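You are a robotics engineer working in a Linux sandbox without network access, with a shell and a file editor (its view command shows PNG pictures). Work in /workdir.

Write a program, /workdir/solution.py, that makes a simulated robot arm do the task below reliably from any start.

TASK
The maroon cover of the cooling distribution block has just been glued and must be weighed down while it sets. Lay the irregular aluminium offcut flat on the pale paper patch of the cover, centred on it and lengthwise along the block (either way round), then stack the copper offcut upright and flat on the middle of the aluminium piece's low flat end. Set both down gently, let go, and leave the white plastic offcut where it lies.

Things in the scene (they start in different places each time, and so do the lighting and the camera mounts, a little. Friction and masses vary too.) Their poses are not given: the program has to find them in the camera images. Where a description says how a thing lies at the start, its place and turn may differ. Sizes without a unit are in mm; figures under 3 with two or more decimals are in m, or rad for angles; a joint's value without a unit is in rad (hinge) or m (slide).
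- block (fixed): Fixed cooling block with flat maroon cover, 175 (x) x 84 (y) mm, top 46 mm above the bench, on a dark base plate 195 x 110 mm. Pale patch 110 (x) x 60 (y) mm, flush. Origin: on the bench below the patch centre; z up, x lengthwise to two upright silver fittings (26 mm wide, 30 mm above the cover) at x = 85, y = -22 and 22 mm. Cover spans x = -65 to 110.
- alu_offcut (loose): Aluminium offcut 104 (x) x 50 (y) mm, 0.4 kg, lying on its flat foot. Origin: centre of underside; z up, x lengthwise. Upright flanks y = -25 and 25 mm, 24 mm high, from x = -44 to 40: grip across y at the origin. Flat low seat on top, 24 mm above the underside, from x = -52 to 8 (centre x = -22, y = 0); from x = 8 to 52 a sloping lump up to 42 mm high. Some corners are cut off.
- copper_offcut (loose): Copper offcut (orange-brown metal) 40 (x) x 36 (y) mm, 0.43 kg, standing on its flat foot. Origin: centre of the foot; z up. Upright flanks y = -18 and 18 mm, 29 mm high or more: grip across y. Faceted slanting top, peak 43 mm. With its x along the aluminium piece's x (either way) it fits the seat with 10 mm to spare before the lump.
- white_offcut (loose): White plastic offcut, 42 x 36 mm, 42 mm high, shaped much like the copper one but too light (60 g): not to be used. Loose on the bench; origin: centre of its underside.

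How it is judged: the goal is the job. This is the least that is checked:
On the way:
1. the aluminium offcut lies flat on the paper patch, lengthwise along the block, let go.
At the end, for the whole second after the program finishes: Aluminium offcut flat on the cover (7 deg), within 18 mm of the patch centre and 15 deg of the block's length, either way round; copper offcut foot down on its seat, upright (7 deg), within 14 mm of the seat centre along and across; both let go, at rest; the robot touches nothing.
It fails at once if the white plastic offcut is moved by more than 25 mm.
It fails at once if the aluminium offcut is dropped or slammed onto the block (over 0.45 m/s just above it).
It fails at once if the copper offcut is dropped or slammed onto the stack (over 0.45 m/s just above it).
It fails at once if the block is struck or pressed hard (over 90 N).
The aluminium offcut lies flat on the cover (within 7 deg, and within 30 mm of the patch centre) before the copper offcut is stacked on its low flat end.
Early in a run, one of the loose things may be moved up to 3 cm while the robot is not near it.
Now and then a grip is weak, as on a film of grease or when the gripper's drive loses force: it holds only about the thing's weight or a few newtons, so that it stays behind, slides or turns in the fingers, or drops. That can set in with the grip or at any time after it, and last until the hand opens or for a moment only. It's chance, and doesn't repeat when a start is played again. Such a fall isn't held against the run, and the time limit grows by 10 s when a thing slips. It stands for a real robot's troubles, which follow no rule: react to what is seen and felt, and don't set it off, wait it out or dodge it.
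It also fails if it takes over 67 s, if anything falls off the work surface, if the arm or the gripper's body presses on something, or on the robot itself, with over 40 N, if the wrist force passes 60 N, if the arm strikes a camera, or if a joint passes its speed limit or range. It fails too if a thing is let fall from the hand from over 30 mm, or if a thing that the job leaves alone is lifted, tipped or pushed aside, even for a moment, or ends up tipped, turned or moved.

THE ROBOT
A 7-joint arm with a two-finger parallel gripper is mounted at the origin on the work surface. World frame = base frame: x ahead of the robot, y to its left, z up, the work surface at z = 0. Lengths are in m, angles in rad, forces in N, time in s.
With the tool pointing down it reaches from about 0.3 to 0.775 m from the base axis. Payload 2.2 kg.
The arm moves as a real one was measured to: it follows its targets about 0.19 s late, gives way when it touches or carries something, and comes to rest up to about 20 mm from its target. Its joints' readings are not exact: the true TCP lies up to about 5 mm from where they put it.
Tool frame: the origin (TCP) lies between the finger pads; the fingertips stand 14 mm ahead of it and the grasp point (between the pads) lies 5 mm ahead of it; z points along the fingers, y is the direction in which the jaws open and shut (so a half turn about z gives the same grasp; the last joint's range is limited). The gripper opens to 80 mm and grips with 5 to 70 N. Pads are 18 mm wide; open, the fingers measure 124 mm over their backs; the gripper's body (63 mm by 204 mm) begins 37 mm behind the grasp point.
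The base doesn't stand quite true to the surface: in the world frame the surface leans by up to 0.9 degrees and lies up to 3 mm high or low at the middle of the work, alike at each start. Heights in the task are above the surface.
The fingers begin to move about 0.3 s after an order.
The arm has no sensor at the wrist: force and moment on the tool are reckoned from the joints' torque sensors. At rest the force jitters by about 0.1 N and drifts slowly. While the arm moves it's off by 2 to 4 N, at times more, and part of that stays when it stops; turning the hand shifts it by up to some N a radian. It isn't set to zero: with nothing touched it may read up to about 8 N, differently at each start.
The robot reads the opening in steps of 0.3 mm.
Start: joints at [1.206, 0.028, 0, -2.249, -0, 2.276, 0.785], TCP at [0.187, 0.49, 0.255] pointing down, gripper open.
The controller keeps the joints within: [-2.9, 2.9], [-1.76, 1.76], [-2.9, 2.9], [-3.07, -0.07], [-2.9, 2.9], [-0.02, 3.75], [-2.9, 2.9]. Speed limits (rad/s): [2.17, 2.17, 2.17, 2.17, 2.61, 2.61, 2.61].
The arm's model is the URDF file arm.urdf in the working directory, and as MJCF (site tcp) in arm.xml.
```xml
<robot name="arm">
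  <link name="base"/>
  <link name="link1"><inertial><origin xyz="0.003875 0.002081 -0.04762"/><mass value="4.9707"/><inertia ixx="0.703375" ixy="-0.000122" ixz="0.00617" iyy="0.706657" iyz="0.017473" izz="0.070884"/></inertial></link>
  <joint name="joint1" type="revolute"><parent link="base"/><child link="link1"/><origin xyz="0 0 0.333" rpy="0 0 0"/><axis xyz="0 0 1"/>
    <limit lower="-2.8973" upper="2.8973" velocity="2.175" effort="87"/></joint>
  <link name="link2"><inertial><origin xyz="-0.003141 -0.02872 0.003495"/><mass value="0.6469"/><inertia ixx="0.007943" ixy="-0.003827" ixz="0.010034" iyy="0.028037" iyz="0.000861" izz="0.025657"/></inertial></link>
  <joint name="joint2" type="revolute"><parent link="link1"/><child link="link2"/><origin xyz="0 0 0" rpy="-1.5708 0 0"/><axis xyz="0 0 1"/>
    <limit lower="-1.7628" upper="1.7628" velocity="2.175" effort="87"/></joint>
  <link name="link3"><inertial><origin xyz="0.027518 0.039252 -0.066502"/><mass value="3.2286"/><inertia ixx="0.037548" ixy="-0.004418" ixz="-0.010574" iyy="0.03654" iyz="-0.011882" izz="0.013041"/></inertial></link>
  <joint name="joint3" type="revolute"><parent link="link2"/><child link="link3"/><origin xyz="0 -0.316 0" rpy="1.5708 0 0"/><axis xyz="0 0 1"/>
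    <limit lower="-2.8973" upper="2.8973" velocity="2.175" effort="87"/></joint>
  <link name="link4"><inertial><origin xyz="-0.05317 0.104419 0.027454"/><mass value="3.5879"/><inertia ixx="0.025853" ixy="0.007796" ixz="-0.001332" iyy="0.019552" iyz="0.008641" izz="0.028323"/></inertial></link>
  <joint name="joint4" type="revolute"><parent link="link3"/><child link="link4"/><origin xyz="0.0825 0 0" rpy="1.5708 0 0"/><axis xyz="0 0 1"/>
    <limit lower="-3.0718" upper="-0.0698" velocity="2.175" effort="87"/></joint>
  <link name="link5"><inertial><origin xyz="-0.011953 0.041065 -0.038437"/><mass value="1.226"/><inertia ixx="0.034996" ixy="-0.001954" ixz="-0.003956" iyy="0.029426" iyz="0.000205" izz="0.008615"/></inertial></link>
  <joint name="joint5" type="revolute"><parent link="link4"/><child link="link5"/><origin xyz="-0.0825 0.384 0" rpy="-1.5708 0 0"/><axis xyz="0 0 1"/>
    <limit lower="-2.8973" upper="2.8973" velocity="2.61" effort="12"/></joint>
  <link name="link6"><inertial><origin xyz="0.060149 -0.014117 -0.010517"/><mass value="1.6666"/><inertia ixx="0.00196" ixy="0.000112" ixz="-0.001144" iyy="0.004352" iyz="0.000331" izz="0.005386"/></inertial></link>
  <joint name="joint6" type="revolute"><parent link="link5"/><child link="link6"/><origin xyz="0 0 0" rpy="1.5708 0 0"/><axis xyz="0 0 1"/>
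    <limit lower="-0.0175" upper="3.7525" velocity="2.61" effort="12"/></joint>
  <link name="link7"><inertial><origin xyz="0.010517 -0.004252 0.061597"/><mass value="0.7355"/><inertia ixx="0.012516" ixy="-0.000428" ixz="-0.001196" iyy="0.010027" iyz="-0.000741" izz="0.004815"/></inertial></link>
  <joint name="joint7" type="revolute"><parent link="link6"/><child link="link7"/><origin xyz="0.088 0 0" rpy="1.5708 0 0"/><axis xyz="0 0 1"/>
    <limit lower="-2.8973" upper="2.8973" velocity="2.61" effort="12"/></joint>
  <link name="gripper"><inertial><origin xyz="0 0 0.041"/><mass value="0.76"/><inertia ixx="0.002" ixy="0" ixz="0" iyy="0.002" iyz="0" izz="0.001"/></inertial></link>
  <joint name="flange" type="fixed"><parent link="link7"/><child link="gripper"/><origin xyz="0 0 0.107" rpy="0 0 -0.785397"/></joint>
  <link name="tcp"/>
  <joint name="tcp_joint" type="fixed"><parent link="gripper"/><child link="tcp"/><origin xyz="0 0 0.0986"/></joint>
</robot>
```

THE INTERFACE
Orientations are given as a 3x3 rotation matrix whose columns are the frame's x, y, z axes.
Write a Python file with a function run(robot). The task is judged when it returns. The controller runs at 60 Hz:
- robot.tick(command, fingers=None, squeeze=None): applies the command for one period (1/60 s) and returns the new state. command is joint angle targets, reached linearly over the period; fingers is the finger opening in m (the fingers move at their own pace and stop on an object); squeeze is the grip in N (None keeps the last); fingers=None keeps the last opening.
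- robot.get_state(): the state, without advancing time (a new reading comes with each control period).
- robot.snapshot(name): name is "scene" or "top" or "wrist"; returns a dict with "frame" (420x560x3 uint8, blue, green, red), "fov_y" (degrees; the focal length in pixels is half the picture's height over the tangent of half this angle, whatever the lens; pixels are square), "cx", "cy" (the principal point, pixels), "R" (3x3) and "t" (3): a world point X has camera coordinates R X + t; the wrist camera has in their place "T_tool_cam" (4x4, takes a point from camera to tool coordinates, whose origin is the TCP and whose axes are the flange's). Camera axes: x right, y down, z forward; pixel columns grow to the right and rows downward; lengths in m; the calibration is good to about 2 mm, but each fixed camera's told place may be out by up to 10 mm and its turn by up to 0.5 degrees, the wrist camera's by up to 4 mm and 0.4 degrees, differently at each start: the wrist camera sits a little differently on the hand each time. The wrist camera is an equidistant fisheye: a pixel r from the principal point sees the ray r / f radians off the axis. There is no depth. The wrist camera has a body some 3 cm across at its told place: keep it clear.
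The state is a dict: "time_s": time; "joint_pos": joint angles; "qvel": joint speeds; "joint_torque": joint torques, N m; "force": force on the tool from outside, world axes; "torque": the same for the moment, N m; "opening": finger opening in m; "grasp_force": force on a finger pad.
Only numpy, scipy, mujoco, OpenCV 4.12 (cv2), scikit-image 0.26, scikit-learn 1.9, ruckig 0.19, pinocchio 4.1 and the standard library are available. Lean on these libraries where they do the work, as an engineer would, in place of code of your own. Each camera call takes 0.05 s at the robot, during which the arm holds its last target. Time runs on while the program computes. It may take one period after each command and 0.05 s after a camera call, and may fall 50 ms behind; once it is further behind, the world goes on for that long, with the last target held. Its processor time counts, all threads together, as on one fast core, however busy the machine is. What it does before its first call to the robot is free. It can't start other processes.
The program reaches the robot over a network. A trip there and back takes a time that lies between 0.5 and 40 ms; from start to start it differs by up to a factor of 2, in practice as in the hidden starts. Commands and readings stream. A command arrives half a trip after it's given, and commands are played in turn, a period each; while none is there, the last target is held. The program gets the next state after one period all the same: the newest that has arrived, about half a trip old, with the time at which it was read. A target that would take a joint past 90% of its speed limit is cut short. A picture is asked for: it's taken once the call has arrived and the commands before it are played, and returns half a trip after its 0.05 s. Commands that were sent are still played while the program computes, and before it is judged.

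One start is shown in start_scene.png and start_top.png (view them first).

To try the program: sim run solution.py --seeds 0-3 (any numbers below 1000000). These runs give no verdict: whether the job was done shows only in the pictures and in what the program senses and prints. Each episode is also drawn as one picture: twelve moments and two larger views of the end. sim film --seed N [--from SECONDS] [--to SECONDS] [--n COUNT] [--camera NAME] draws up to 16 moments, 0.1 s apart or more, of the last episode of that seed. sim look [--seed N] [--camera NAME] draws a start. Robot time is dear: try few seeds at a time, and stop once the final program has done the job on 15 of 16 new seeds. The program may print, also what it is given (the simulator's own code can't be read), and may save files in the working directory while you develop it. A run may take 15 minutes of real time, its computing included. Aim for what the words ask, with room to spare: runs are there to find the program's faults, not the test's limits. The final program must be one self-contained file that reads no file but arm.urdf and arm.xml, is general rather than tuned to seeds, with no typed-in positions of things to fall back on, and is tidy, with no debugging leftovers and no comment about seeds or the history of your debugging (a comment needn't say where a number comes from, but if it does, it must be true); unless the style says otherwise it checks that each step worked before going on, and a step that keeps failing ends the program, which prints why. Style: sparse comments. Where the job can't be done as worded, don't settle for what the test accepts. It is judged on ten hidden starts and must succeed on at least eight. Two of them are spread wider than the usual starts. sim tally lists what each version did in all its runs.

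```bash
cd /workdir; ls -la; cat arm.xml; sim --help; nproc
```

View /workdir/start_scene.png

View /workdir/start_top.png

```text
total 676
drwxr-xr-x  3 agent agent   4096 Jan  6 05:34 .
drwxr-xr-x 23 root  root    4096 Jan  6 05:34 ..
-rw-r--r--  1 agent agent   3571 Jan  1  1970 arm.urdf
-rw-r--r--  1 agent agent   2543 Jan  1  1970 arm.xml
drwxr-xr-x  2 agent agent   4096 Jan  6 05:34 pics
-rw-r--r--  1 agent agent 335479 Jan  1  1970 start_scene.png
-rw-r--r--  1 agent agent 331961 Jan  1  1970 start_top.png
<mujoco model="arm">
  <compiler angle="radian" eulerseq="XYZ"/>
  <worldbody>
    <body name="link1" pos="0 0 0.333" euler="0 0 0">
      <joint name="joint1" axis="0 0 1" range="-2.8973 2.8973" armature="0.0796"/>
      <inertial pos="0.003875 0.002081 -0.04762" mass="4.9707" fullinertia="0.703375 0.706657 0.070884 -0.000122 0.00617 0.017473"/>
      <body name="link2" pos="0 0 0" euler="-1.5708 0 0">
        <joint name="joint2" axis="0 0 1" range="-1.7628 1.7628" armature="0.0638"/>
        <inertial pos="-0.003141 -0.02872 0.003495" mass="0.6469" fullinertia="0.007943 0.028037 0.025657 -0.003827 0.010034 0.000861"/>
        <body name="link3" pos="0 -0.316 0" euler="1.5708 0 0">
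          <joint name="joint3" axis="0 0 1" range="-2.8973 2.8973" armature="0.0486"/>
          <inertial pos="0.027518 0.039252 -0.066502" mass="3.2286" fullinertia="0.037548 0.03654 0.013041 -0.004418 -0.010574 -0.011882"/>
          <body name="link4" pos="0.0825 0 0" euler="1.5708 0 0">
            <joint name="joint4" axis="0 0 1" range="-3.0718 -0.0698" armature="0.003"/>
            <inertial pos="-0.05317 0.104419 0.027454" mass="3.5879" fullinertia="0.025853 0.019552 0.028323 0.007796 -0.001332 0.008641"/>
            <body name="link5" pos="-0.0825 0.384 0" euler="-1.5708 0 0">
              <joint name="joint5" axis="0 0 1" range="-2.8973 2.8973" armature="0.0366"/>
              <inertial pos="-0.011953 0.041065 -0.038437" mass="1.226" fullinertia="0.034996 0.029426 0.008615 -0.001954 -0.003956 0.000205"/>
              <body name="link6" pos="0 0 0" euler="1.5708 0 0">
                <joint name="joint6" axis="0 0 1" range="-0.0175 3.7525" armature="0.018"/>
                <inertial pos="0.060149 -0.014117 -0.010517" mass="1.6666" fullinertia="0.00196 0.004352 0.005386 0.000112 -0.001144 0.000331"/>
                <body name="link7" pos="0.088 0 0" euler="1.5708 0 0">
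                  <joint name="joint7" axis="0 0 1" range="-2.8973 2.8973" armature="0.0182"/>
                  <inertial pos="0.010517 -0.004252 0.061597" mass="0.7355" fullinertia="0.012516 0.010027 0.004815 -0.000428 -0.001196 -0.000741"/>
                  <body name="gripper" pos="0 0 0.107" euler="0 0 -0.785397">
                    <inertial pos="0 0 0.041" mass="0.76" diaginertia="0.002 0.002 0.001"/>
                    <site name="tcp" pos="0 0 0.0986"/>
                  </body>
                </body>
              </body>
            </body>
          </body>
        </body>
      </body>
    </body>
  </worldbody>
</mujoco>usage: sim [-h] {run,look,film,tally} ...

positional arguments:
  {run,look,film,tally}

options:
  -h, --help            show this help message and exit
4
```

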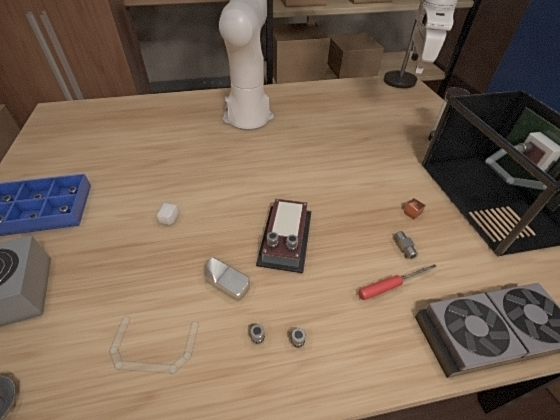

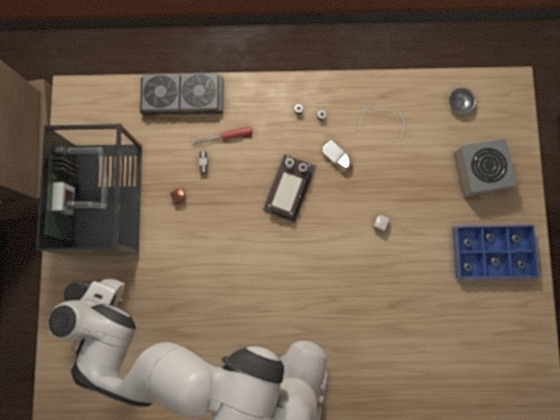

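```bash
cd /workdir; ls -la . pics; for c in run look film tally; do sim $c --help; done; sim tally
```

```text
.:
total 676
drwxr-xr-x  3 agent agent   4096 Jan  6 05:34 .
drwxr-xr-x 23 root  root    4096 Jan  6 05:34 ..
-rw-r--r--  1 agent agent   3571 Jan  1  1970 arm.urdf
-rw-r--r--  1 agent agent   2543 Jan  1  1970 arm.xml
drwxr-xr-x  2 agent agent   4096 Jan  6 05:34 pics
-rw-r--r--  1 agent agent 335479 Jan  1  1970 start_scene.png
-rw-r--r--  1 agent agent 331961 Jan  1  1970 start_top.png

pics:
total 8
drwxr-xr-x 2 agent agent 4096 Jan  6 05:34 .
drwxr-xr-x 3 agent agent 4096 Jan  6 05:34 ..
usage: sim run [-h] [--seeds SEEDS] [--film] program

positional arguments:
  program

options:
  -h, --help     show this help message and exit
  --seeds SEEDS
  --film
usage: sim look [-h] [--seed SEED] [--camera CAMERA]

options:
  -h, --help       show this help message and exit
  --seed SEED
  --camera CAMERA
usage: sim film [-h] [--seed SEED] [--from START] [--to STOP] [--n N]
                [--camera CAMERA]

options:
  -h, --help       show this help message and exit
  --seed SEED
  --from START
  --to STOP
  --n N
  --camera CAMERA
usage: sim tally [-h] [program]

positional arguments:
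  program

options:
  -h, --help  show this help message and exit
no runs yet
```

```bash
cd /workdir; for s in 1 2 3 4 5 6 7 8 9 10 11 12; do sim look --seed $s --camera top; done; sim look --seed 1 --camera wrist; ls pics
```

```text
picture: /workdir/pics/look_1.png
picture: /workdir/pics/look_2.png
picture: /workdir/pics/look_3.png
picture: /workdir/pics/look_4.png
picture: /workdir/pics/look_5.png
picture: /workdir/pics/look_6.png
picture: /workdir/pics/look_7.png
picture: /workdir/pics/look_8.png
picture: /workdir/pics/look_9.png
picture: /workdir/pics/look_10.png
picture: /workdir/pics/look_11.png
picture: /workdir/pics/look_12.png
picture: /workdir/pics/look_13.png
look_1.png
look_10.png
look_11.png
look_12.png
look_13.png
look_2.png
look_3.png
look_4.png
look_5.png
look_6.png
look_7.png
look_8.png
look_9.png
```

```bash
cd /workdir; python3 -c "
import cv2,numpy as np
im=[cv2.imread(f'pics/look_{i}.png') for i in range(1,13)]
print(im[0].shape)
cv2.imwrite('m.png',np.vstack([np.hstack(im[i:i+3]) for i in range(0,12,3)]))"
```

View /workdir/m.png

View /workdir/pics/look_13.png

```text
(420, 560, 3)
```

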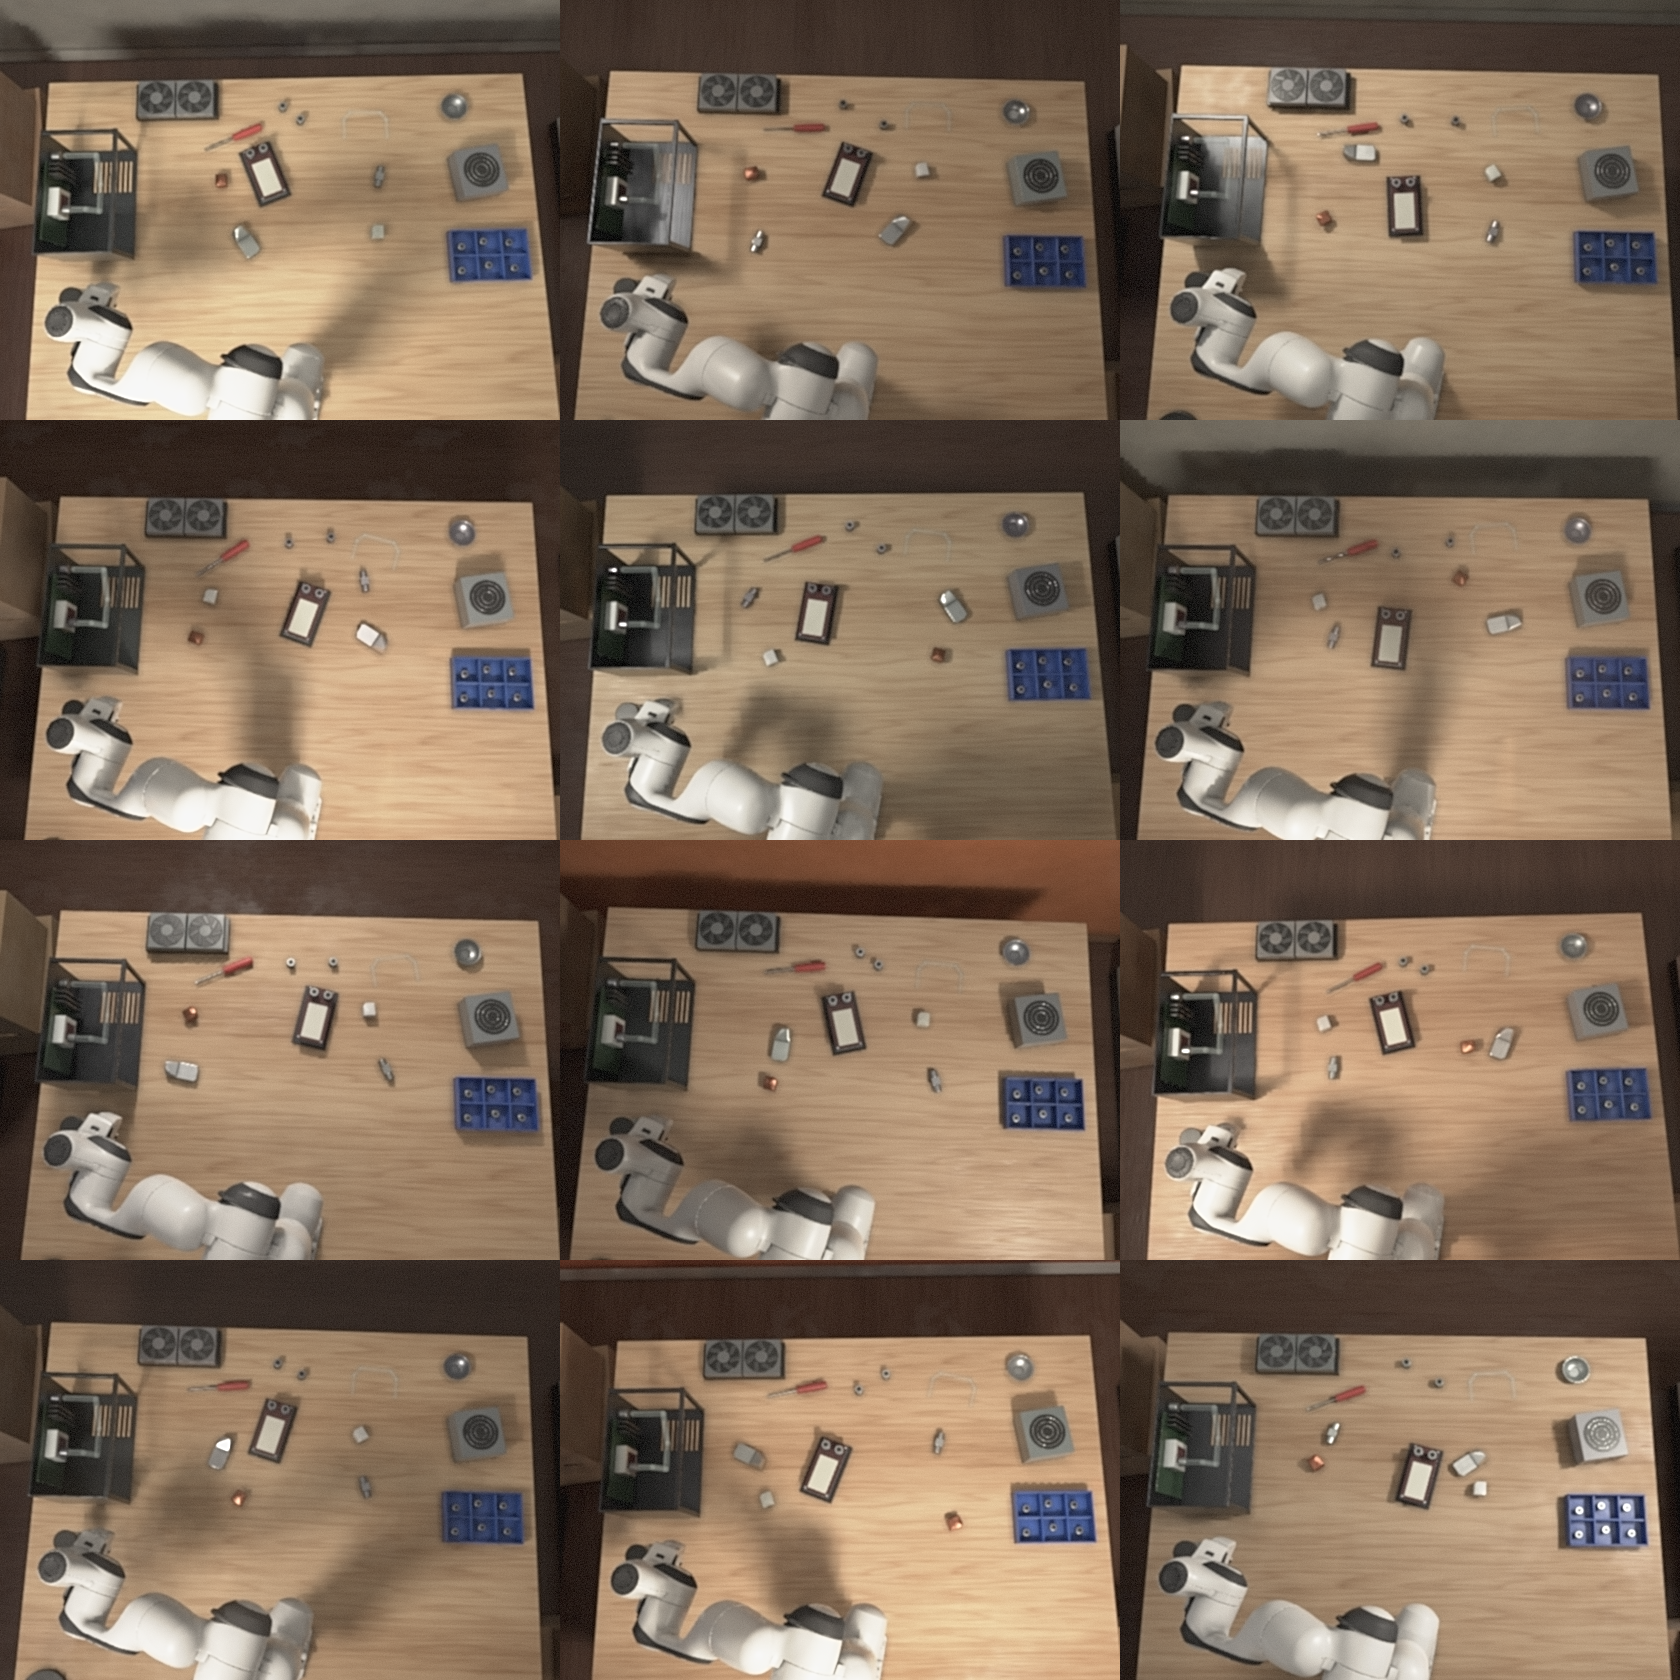

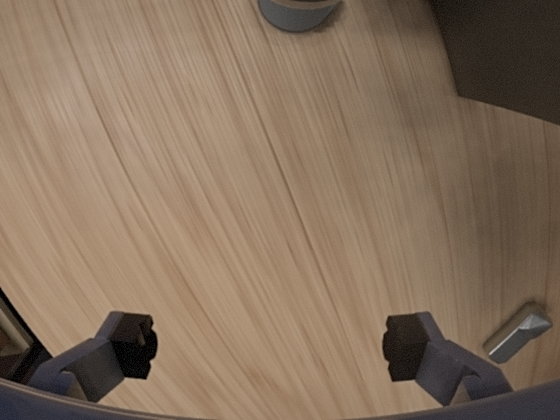

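```bash
cd /workdir; mkdir -p d; cat > probe0.py <<'E'
import pickle,time,os,numpy as np
def run(robot):
    s={n:robot.snapshot(n) for n in("scene","top","wrist")}
    st=robot.get_state()
    np.set_printoptions(precision=4,suppress=True)
    key=int(s['top']['frame'].astype(int).sum())
    print('key',key)
    for n in s: print(n,{k:v for k,v in s[n].items() if k!='frame'})
    print(st)
    pickle.dump((s,st),open(f'd/start_{key}.pkl','wb'))
E
time sim run probe0.py --seeds 0-1; ls d pics
```

```text
seed 0: ran (1.52 s)
  peaks (forces smoothed over 0.04 s; joint_speed as a share of its limit): {'wrist_N': 0.03, 'joint_speed': 0.0}
  printed:
    key 83281467
    scene {'fov_y': 66.08294060358239, 'cx': 272.44970983122204, 'cy': 212.67045270927474, 'R': array([[ 0.2335,  0.9722,  0.0165],
           [ 0.7257, -0.163 , -0.6685],
           [-0.6472,  0.168 , -0.7436]]), 't': array([-0.1258, -0.3496,  1.1975])}
    top {'fov_y': 42.458098711188235, 'cx': 288.944421115886, 'cy': 206.13765181288824, 'R': array([[-0.0101, -0.9999, -0.0093],
           [-0.9829,  0.0117, -0.1839],
           [ 0.184 ,  0.0073, -0.9829]]), 't': array([-0.0028,  0.523 ,  1.6156])}
    wrist {'fov_y': 61.350412844886044, 'cx': 280.37452725994854, 'cy': 207.46715532280652, 'T_tool_cam': array([[-0.0001, -0.9317, -0.3632,  0.0787],
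           [ 1.    , -0.0001, -0.0001,  0.0025],
           [ 0.0001, -0.3632,  0.9317, -0.0795],
           [ 0.    ,  0.    ,  0.    ,  1.    ]])}
    {'time_s': 0.2167, 'joint_pos': array([ 1.2059,  0.0331,  0.0001, -2.2484,  0.    ,  2.2764,  0.7854]), 'qvel': array([ 0.0002,  0.0011, -0.0008, -0.0002, -0.0003,  0.0003,  0.0001]), 'joint_torque': array([  0.6895, -32.705 ,   0.7406,  21.8847,   0.7051,   1.8296,
            -0.2463]), 'force': array([ 2.346 ,  3.4152, -5.6216]), 'torque': array([ 0.423 , -0.6334, -0.1915]), 'grasp_force': 0.0, 'opening': 0.08058}
seed 1: ran (1.57 s)
  peaks (forces smoothed over 0.04 s; joint_speed as a share of its limit): {'wrist_N': 0.03, 'joint_speed': 0.0}
  printed:
    key 89013959
    scene {'fov_y': 66.08294060358239, 'cx': 272.44970983122204, 'cy': 212.67045270927474, 'R': array([[ 0.279 ,  0.9601,  0.019 ],
           [ 0.696 , -0.1885, -0.6929],
           [-0.6617,  0.2065, -0.7208]]), 't': array([-0.1586, -0.3419,  1.1796])}
    top {'fov_y': 42.458098711188235, 'cx': 288.944421115886, 'cy': 206.13765181288824, 'R': array([[-0.0197, -0.9996, -0.0181],
           [-0.9816,  0.0228, -0.1893],
           [ 0.1897,  0.0141, -0.9817]]), 't': array([0.0259, 0.5131, 1.6343])}
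    wrist {'fov_y': 61.350412844886044, 'cx': 280.37452725994854, 'cy': 207.46715532280652, 'T_tool_cam': array([[-0.0001, -0.9317, -0.3632,  0.0787],
           [ 1.    , -0.0001, -0.0001,  0.0025],
           [ 0.0001, -0.3632,  0.9317, -0.0795],
           [ 0.    ,  0.    ,  0.    ,  1.    ]])}
    {'time_s': 0.25, 'joint_pos': array([ 1.2059,  0.0331,  0.0001, -2.2484,  0.    ,  2.2764,  0.7854]), 'qvel': array([ 0.0006, -0.0002,  0.0003, -0.0012, -0.0006, -0.    , -0.0008]), 'joint_torque': array([  1.0112, -31.2382,   1.0397,  23.2202,   0.3812,   3.1577,
            -0.2611]), 'force': array([ 0.1417, -4.063 , -1.6157]), 'torque': array([-0.2076,  0.0644, -0.214 ]), 'grasp_force': 0.0, 'opening': 0.08058}
2 run
d:
start_83281467.pkl
start_89013959.pkl

pics:
look_1.png
look_10.png
look_11.png
look_12.png
look_13.png
look_2.png
look_3.png
look_4.png
look_5.png
look_6.png
look_7.png
look_8.png
look_9.png

real	0m3.873s
user	0m0.040s
sys	0m0.004s
```

```bash
cd /workdir; cat > v1.py <<'E'
import cv2,numpy as np
rows=[]
for i in range(1,13):
    im=cv2.imread(f'pics/look_{i}.png')[100:290,130:450]
    L=np.log(cv2.GaussianBlur(im.astype(np.float32),(0,0),0.8)+4)
    a=L[...,2]-L[...,0]; b=L[...,2]-L[...,1]
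    ma,mb=np.median(a),np.median(b); print(i,ma,mb,np.median(im.reshape(-1,3),0))
    f=lambda x:cv2.applyColorMap(np.clip(128+x,0,255).astype(np.uint8),cv2.COLORMAP_JET)
    rows.append(np.hstack([im,f((a-ma)*300),f((b-mb)*500)]))
cv2.imwrite('m.png',np.hstack([np.vstack(rows[:6]),np.vstack(rows[6:])]))
E
python3 v1.py
```

View /workdir/m.png

```text
1 0.41632414 0.17065239 [112. 144. 173.]
2 0.431921 0.18934989 [ 96. 123. 149.]
3 0.39544725 0.16775775 [114. 144. 171.]
4 0.4207008 0.18848586 [116. 148. 180.]
5 0.3637395 0.14557934 [107. 134. 156.]
6 0.40616298 0.18282342 [102. 128. 155.]
7 0.40575147 0.18462181 [119. 149. 180.]
8 0.40760875 0.1871624 [106. 134. 162.]
9 0.4509778 0.2163744 [116. 148. 185.]
10 0.42044568 0.1873486 [ 95. 121. 147.]
11 0.4446218 0.20237541 [125. 161. 200.]
12 0.382756 0.1710968 [117. 146. 174.]
```

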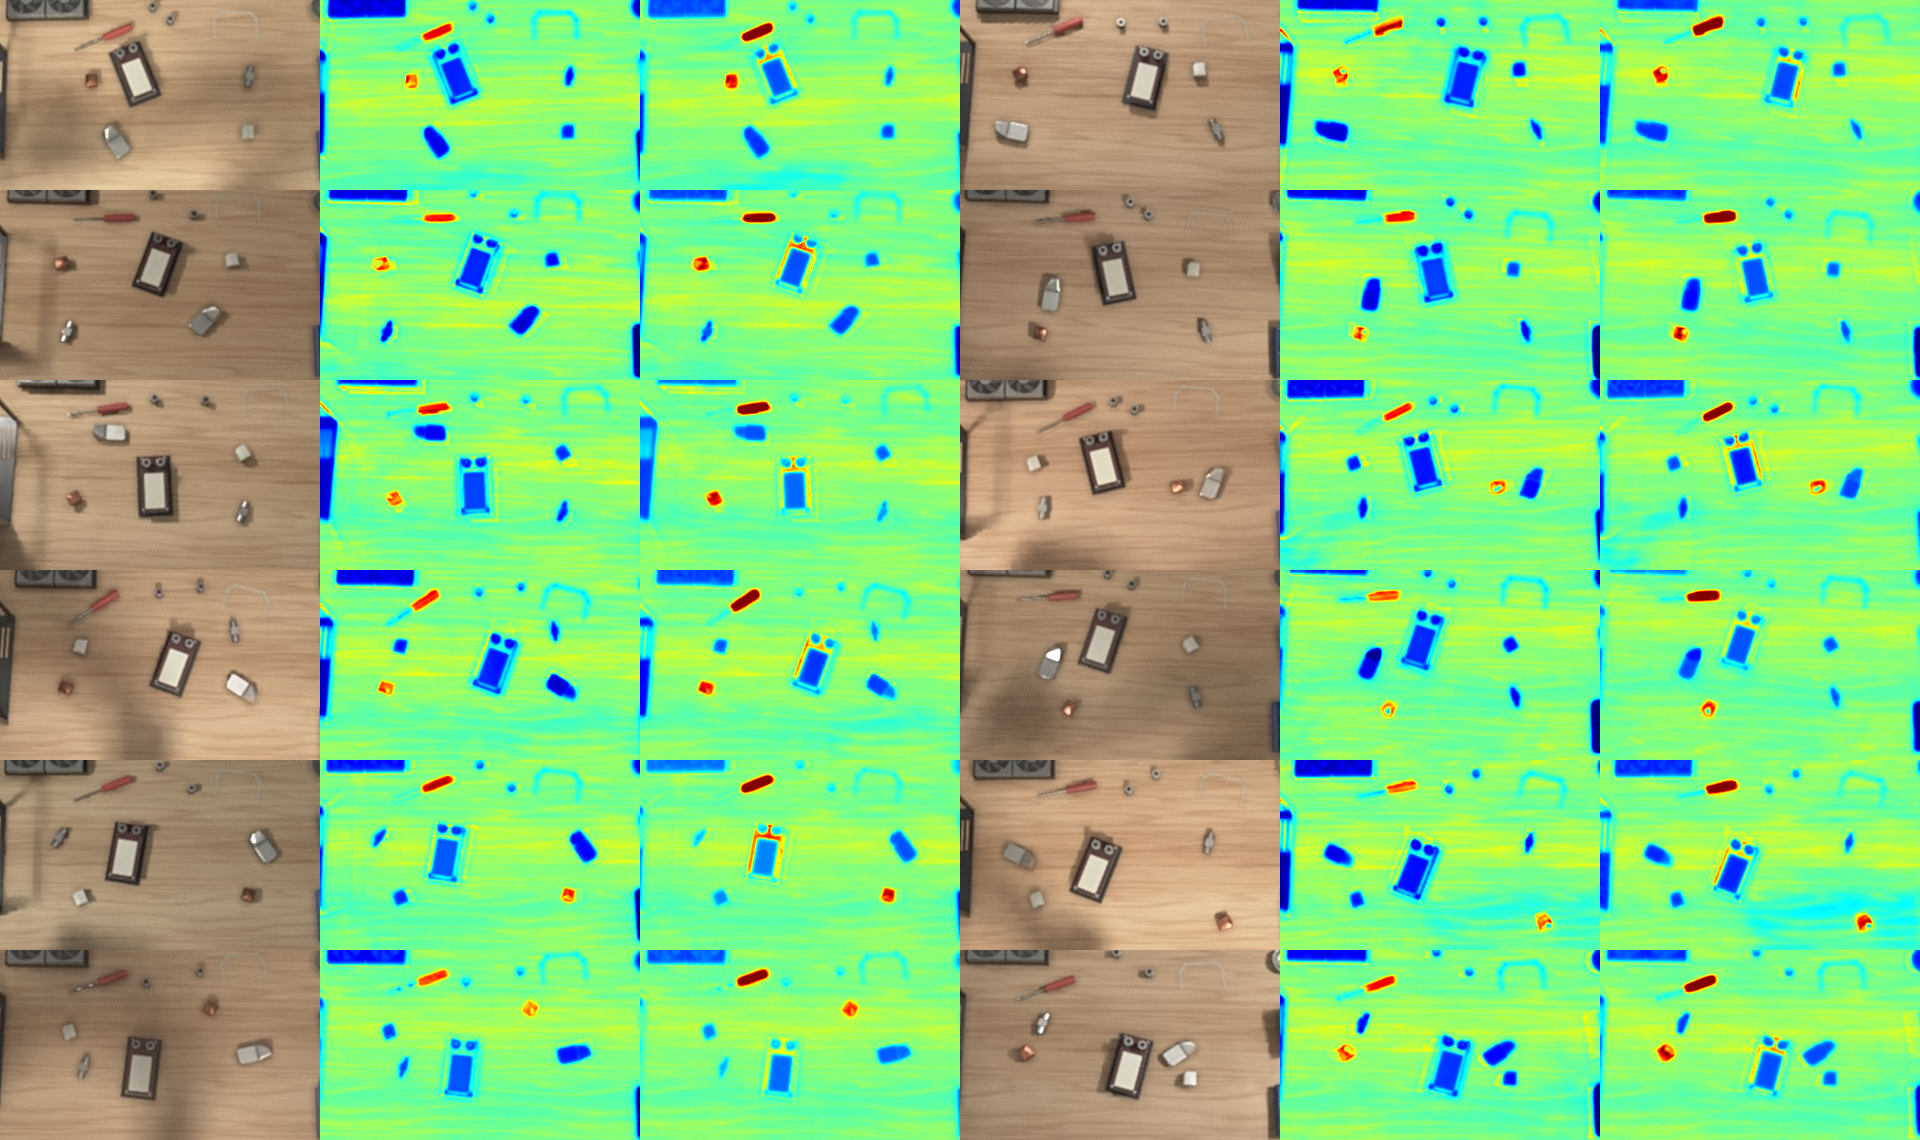

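```bash
cd /workdir; cat > probe1.py <<'E'
import pickle,numpy as np,cv2,mujoco
from scipy.spatial.transform import Rotation as Rot
DT=1/60
M=mujoco.MjModel.from_xml_path('arm.xml');D=mujoco.MjData(M)
def fk(q):
    D.qpos[:]=q;mujoco.mj_kinematics(M,D)
    return D.site_xpos[0].copy(),D.site_xmat[0].reshape(3,3).copy()
def ik(p,R,q):
    q=q.copy();J=np.zeros((6,7))
    for i in range(20):
        p0,R0=fk(q);e=np.r_[p-p0,cv2.Rodrigues(R@R0.T)[0].ravel()]
        if np.abs(e).max()<2e-5:break
        mujoco.mj_comPos(M,D);mujoco.mj_jacSite(M,D,J[:3],J[3:],0);J[:,2]=0
        q+=J.T@np.linalg.solve(J@J.T+1e-5*np.eye(6),e)
    return q
def down(y):
    c,s=np.cos(y),np.sin(y);return np.array([[c,s,0],[s,-c,0],[0,0,-1.]])
def ortho(s,z):
    f=210/np.tan(np.radians(s['fov_y'])/2)
    X,Y=np.meshgrid(np.arange(.25,.82,.002),np.arange(-.42,.42,.002))
    P=np.dstack([X,Y,X*0+z])@s['R'].T+s['t']
    return cv2.remap(s['frame'],(f*P[...,0]/P[...,2]+s['cx']).astype('f'),(f*P[...,1]/P[...,2]+s['cy']).astype('f'),1),X,Y
def coarse(s):
    im,X,Y=ortho(s,.03);L=np.log(cv2.GaussianBlur(im.astype('f'),(0,0),1)+4)
    a=L[...,2]-L[...,0];b=L[...,2]-L[...,1];v=L[...,1];a-=np.median(a);b-=np.median(b);v=v-np.median(v)
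    out={}
    for kind,m in(('g',(a<-.17)&(v>-.45)),('r',b>.08)):
        n,lab=cv2.connectedComponents(m.astype('u1'))
        for i in range(1,n):
            k=lab==i
            if k.sum()<100:continue
            P=np.c_[X[k],Y[k]];w,V=np.linalg.eigh(np.cov(P.T));sz=np.sqrt(12*w)*1e3
            ring=(cv2.dilate(k.astype('u1'),np.ones((11,11)))>0)&~k
            r=np.median(v[ring]);yaw=np.arctan(V[1,1]/V[0,1])
            print(kind,P.mean(0).round(3),sz.round(),round(r,2),round(yaw,2))
            if kind=='g' and 85<sz[1]<130 and 38<sz[0]<75: out['block' if r<-.6 else 'alu']=(P.mean(0),yaw)
            if kind=='r' and 28<sz[0] and sz[1]<60 and r>-.5: out['cu']=(P.mean(0),yaw)
    return out
def run(robot):
    S={n:robot.snapshot(n) for n in("scene","top","wrist")}
    key=int(S['top']['frame'].astype(int).sum());print(key)
    o=coarse(S['top'])
    st=robot.get_state();q=st['joint_pos'].copy();p,R=fk(q);cur=np.r_[p,np.arctan2(R[1,0],R[0,0])]
    log=[];shots=[]
    def tick(f=None):
        st=robot.tick(q,f);log.append((q.copy(),st));return st
    def move(g):
        nonlocal q,cur
        T=max(np.linalg.norm(g[:3]-cur[:3])/.3,abs(g[3]-cur[3])/1.0,.8);n=int(T*60)
        for i in range(1,n+1):
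            u=i/n;u=u**3*(10-15*u+6*u*u);x=cur+(g-cur)*u;q=ik(x[:3],down(x[3]),q);tick()
        cur=g.copy()
        for i in range(45):st=tick()
        p,R=fk(st['joint_pos']);print(g.round(3),((p-g[:3])*1e3).round(1),np.degrees(cv2.Rodrigues(R@down(g[3]).T)[0].ravel()).round(1),st['force'].round(1))
    def shot(n):
        s=robot.snapshot('wrist');shots.append((n,s,robot.get_state()))
    move(np.array([.38,.2,.27,.5]))
    for n,z in(('block',.2),('alu',.13),('cu',.12)):
        c=o[n][0];b=np.arctan2(c[1],c[0])
        ys=[-1.6,-.6,.4,1.4,2.4,3.3] if n!='block' else [1.5,0,-1.6]
        if n=='cu':ys=ys[::-1]
        for y in ys:
            y+=b;d=np.array([np.cos(y),np.sin(y)])
            move(np.r_[c+d*.01,z,y]);shot(n)
        move(np.r_[c-d*.06,z,y]);shot(n)
    pickle.dump((S,o,log,shots),open(f'd/p1_{key}.pkl','wb'))
E
python3 -c "
import probe1,pickle,glob
for f in glob.glob('d/start*'): print(probe1.coarse(pickle.load(open(f,'rb'))[0]['top']))
print(probe1.fk([1.206, 0.028, 0, -2.249, -0, 2.276, 0.785]))
" && sim run probe1.py --seeds 0
```

```text
g [ 0.444 -0.222] [37. 43.] -0.04 -0.69
g [ 0.788 -0.126] [21. 26.] -0.14 -0.77
g [0.567 0.017] [25. 29.] -0.79 -0.67
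g [0.488 0.071] [ 71. 123.] -0.73 -0.39
g [0.585 0.058] [24. 31.] -0.78 0.24
g [0.612 0.248] [47. 98.] -0.08 -0.8
g [0.464 0.258] [24. 58.] -0.11 -0.04
r [ 0.548 -0.166] [43. 47.] -0.1 -1.38
r [0.546 0.071] [ 60. 115.] -0.38 -1.01
r [0.776 0.124] [ 35. 105.] -0.01 -1.52
{'block': (array([0.48797252, 0.07052676]), np.float64(-0.3938142374530021)), 'alu': (array([0.61202339, 0.24840602]), np.float64(-0.8026772759391333)), 'cu': (array([ 0.54774468, -0.16628627]), np.float64(-1.3811955553391697))}
g [ 0.609 -0.272] [22. 55.] -0.37 -0.22
g [ 0.431 -0.259] [35. 40.] -0.13 -0.33
g [0.612 0.085] [ 71. 123.] -0.7 0.33
g [0.71  0.096] [25. 29.] -0.72 -0.07
g [0.408 0.153] [48. 96.] -0.17 0.58
g [0.693 0.139] [28. 29.] -0.68 0.7
r [0.683 0.11 ] [36. 60.] -0.56 -1.2
r [0.766 0.145] [ 36. 103.] 0.07 -1.17
r [0.604 0.23 ] [38. 46.] -0.09 0.09
{'block': (array([0.61183745, 0.08484696]), np.float64(0.3333276509607052)), 'alu': (array([0.40822862, 0.15260119]), np.float64(0.5811765105028311)), 'cu': (array([0.60436761, 0.2297593 ]), np.float64(0.09159154653224226))}
(array([0.18722636, 0.49027338, 0.25445026]), array([[ 3.56388137e-01,  9.34337928e-01, -3.63619462e-04],
       [ 9.34337463e-01, -3.56388323e-01, -9.31576342e-04],
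       [-9.99996839e-04, -7.74052811e-06, -9.99999500e-01]]))
seed 0: ran (37.13 s, 0.06 s of it while the program computed)
  peaks (forces smoothed over 0.04 s; joint_speed as a share of its limit): {'wrist_N': 2.82, 'joint_speed': 0.82}
  printed:
    83281467
    g [ 0.444 -0.222] [37. 43.] -0.04 -0.69
    g [ 0.788 -0.126] [21. 26.] -0.14 -0.77
    g [0.567 0.017] [25. 29.] -0.79 -0.67
    g [0.488 0.071] [ 71. 123.] -0.73 -0.39
    g [0.585 0.058] [24. 31.] -0.78 0.24
    g [0.612 0.248] [47. 98.] -0.08 -0.8
    g [0.464 0.258] [24. 58.] -0.11 -0.04
    r [ 0.548 -0.166] [43. 47.] -0.1 -1.38
    r [0.546 0.071] [ 60. 115.] -0.38 -1.01
    r [0.776 0.124] [ 35. 105.] -0.01 -1.52
    [0.38 0.2  0.27 0.5 ] [ 4.8  3.3 -5.9] [0.  0.5 0. ] [ 6.1  2.2 -6.4]
    [0.487 0.081 0.2   1.644] [-5.3 -0.3 -4.5] [-0.2  0.7 -1.1] [-1.9  3.6 -5.8]
    [0.498 0.072 0.2   0.144] [-5.6  0.  -3.1] [-0.1  0.3  1.4] [ 5.5  0.5 -6.3]
    [ 0.489  0.061  0.2   -1.456] [ 2.6  1.1 -4.9] [-0.1  0.5  1.4] [ 3.4 -5.8 -5.4]
    [ 0.481  0.13   0.2   -1.456] [-2.7 -1.1 -4.9] [-0.1  0.5  1.3] [ 2.8 -8.9 -5.7]
    [ 0.616  0.239  0.13  -1.214] [-2.   0.8 -7.6] [ 0.1 -0.6 -1.1] [ 3.4 -6.4 -7. ]
    [ 0.622  0.246  0.13  -0.214] [-2.5 -2.4 -4.4] [ 0.2 -0.8 -1.2] [ 5.5 -2.9 -5.8]
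    [0.619 0.255 0.13  0.786] [-2.2 -2.4 -4.2] [ 0.2 -0.8 -1.2] [ 4.1  1.3 -5.6]
    [0.61  0.258 0.13  1.786] [ 4.5  0.4 -4.4] [ 0.2 -0.8 -1.2] [-0.5  2.2 -6.2]
    [0.603 0.252 0.13  2.786] [  5.6   4.2 -10.9] [-0.1 -0.  -1.1] [-3.8 -0.6 -5.4]
    [0.603 0.243 0.13  3.686] [  4.9   4.8 -11.2] [-0.3  0.2 -1. ] [-2.4 -4.9 -6.1]
    [0.663 0.279 0.13  3.686] [-2.9 -2.9 -5.4] [-0.  -0.5 -0.5] [-3.7 -5.  -5.9]
    [ 0.538 -0.165  0.12   3.005] [  3.7  -1.4 -10.2] [-0.   1.4 -0.3] [-4.8 -2.5 -4.9]
    [ 0.543 -0.158  0.12   2.105] [  0.9  -3.4 -10.1] [0.2 1.2 1.3] [-3.2  1.1 -5.1]
    [ 0.552 -0.157  0.12   1.105] [-4.2 -2.3 -7.2] [0.1 0.7 1.2] [ 0.9  3.7 -6.3]
    [ 0.558 -0.165  0.12   0.105] [-4.2  3.3 -2.7] [-0.1  0.   1.5] [ 5.7  1.  -6.6]
    [ 0.554 -0.174  0.12  -0.895] [-3.3  3.  -2.9] [-0.2  0.1  1.4] [ 5.5 -4.3 -5.7]
    [ 0.545 -0.176  0.12  -1.895] [ 2.7  1.  -4.6] [-0.1  0.3  1.4] [ 1.  -6.1 -5.8]
    [ 0.567 -0.109  0.12  -1.895] [-2.6  1.3 -4.6] [-0.   0.3  1.4] [ 0.5 -7.6 -6.5]
seed 0 drawn, picture: /workdir/pics/film_3_0.png
1 run
```

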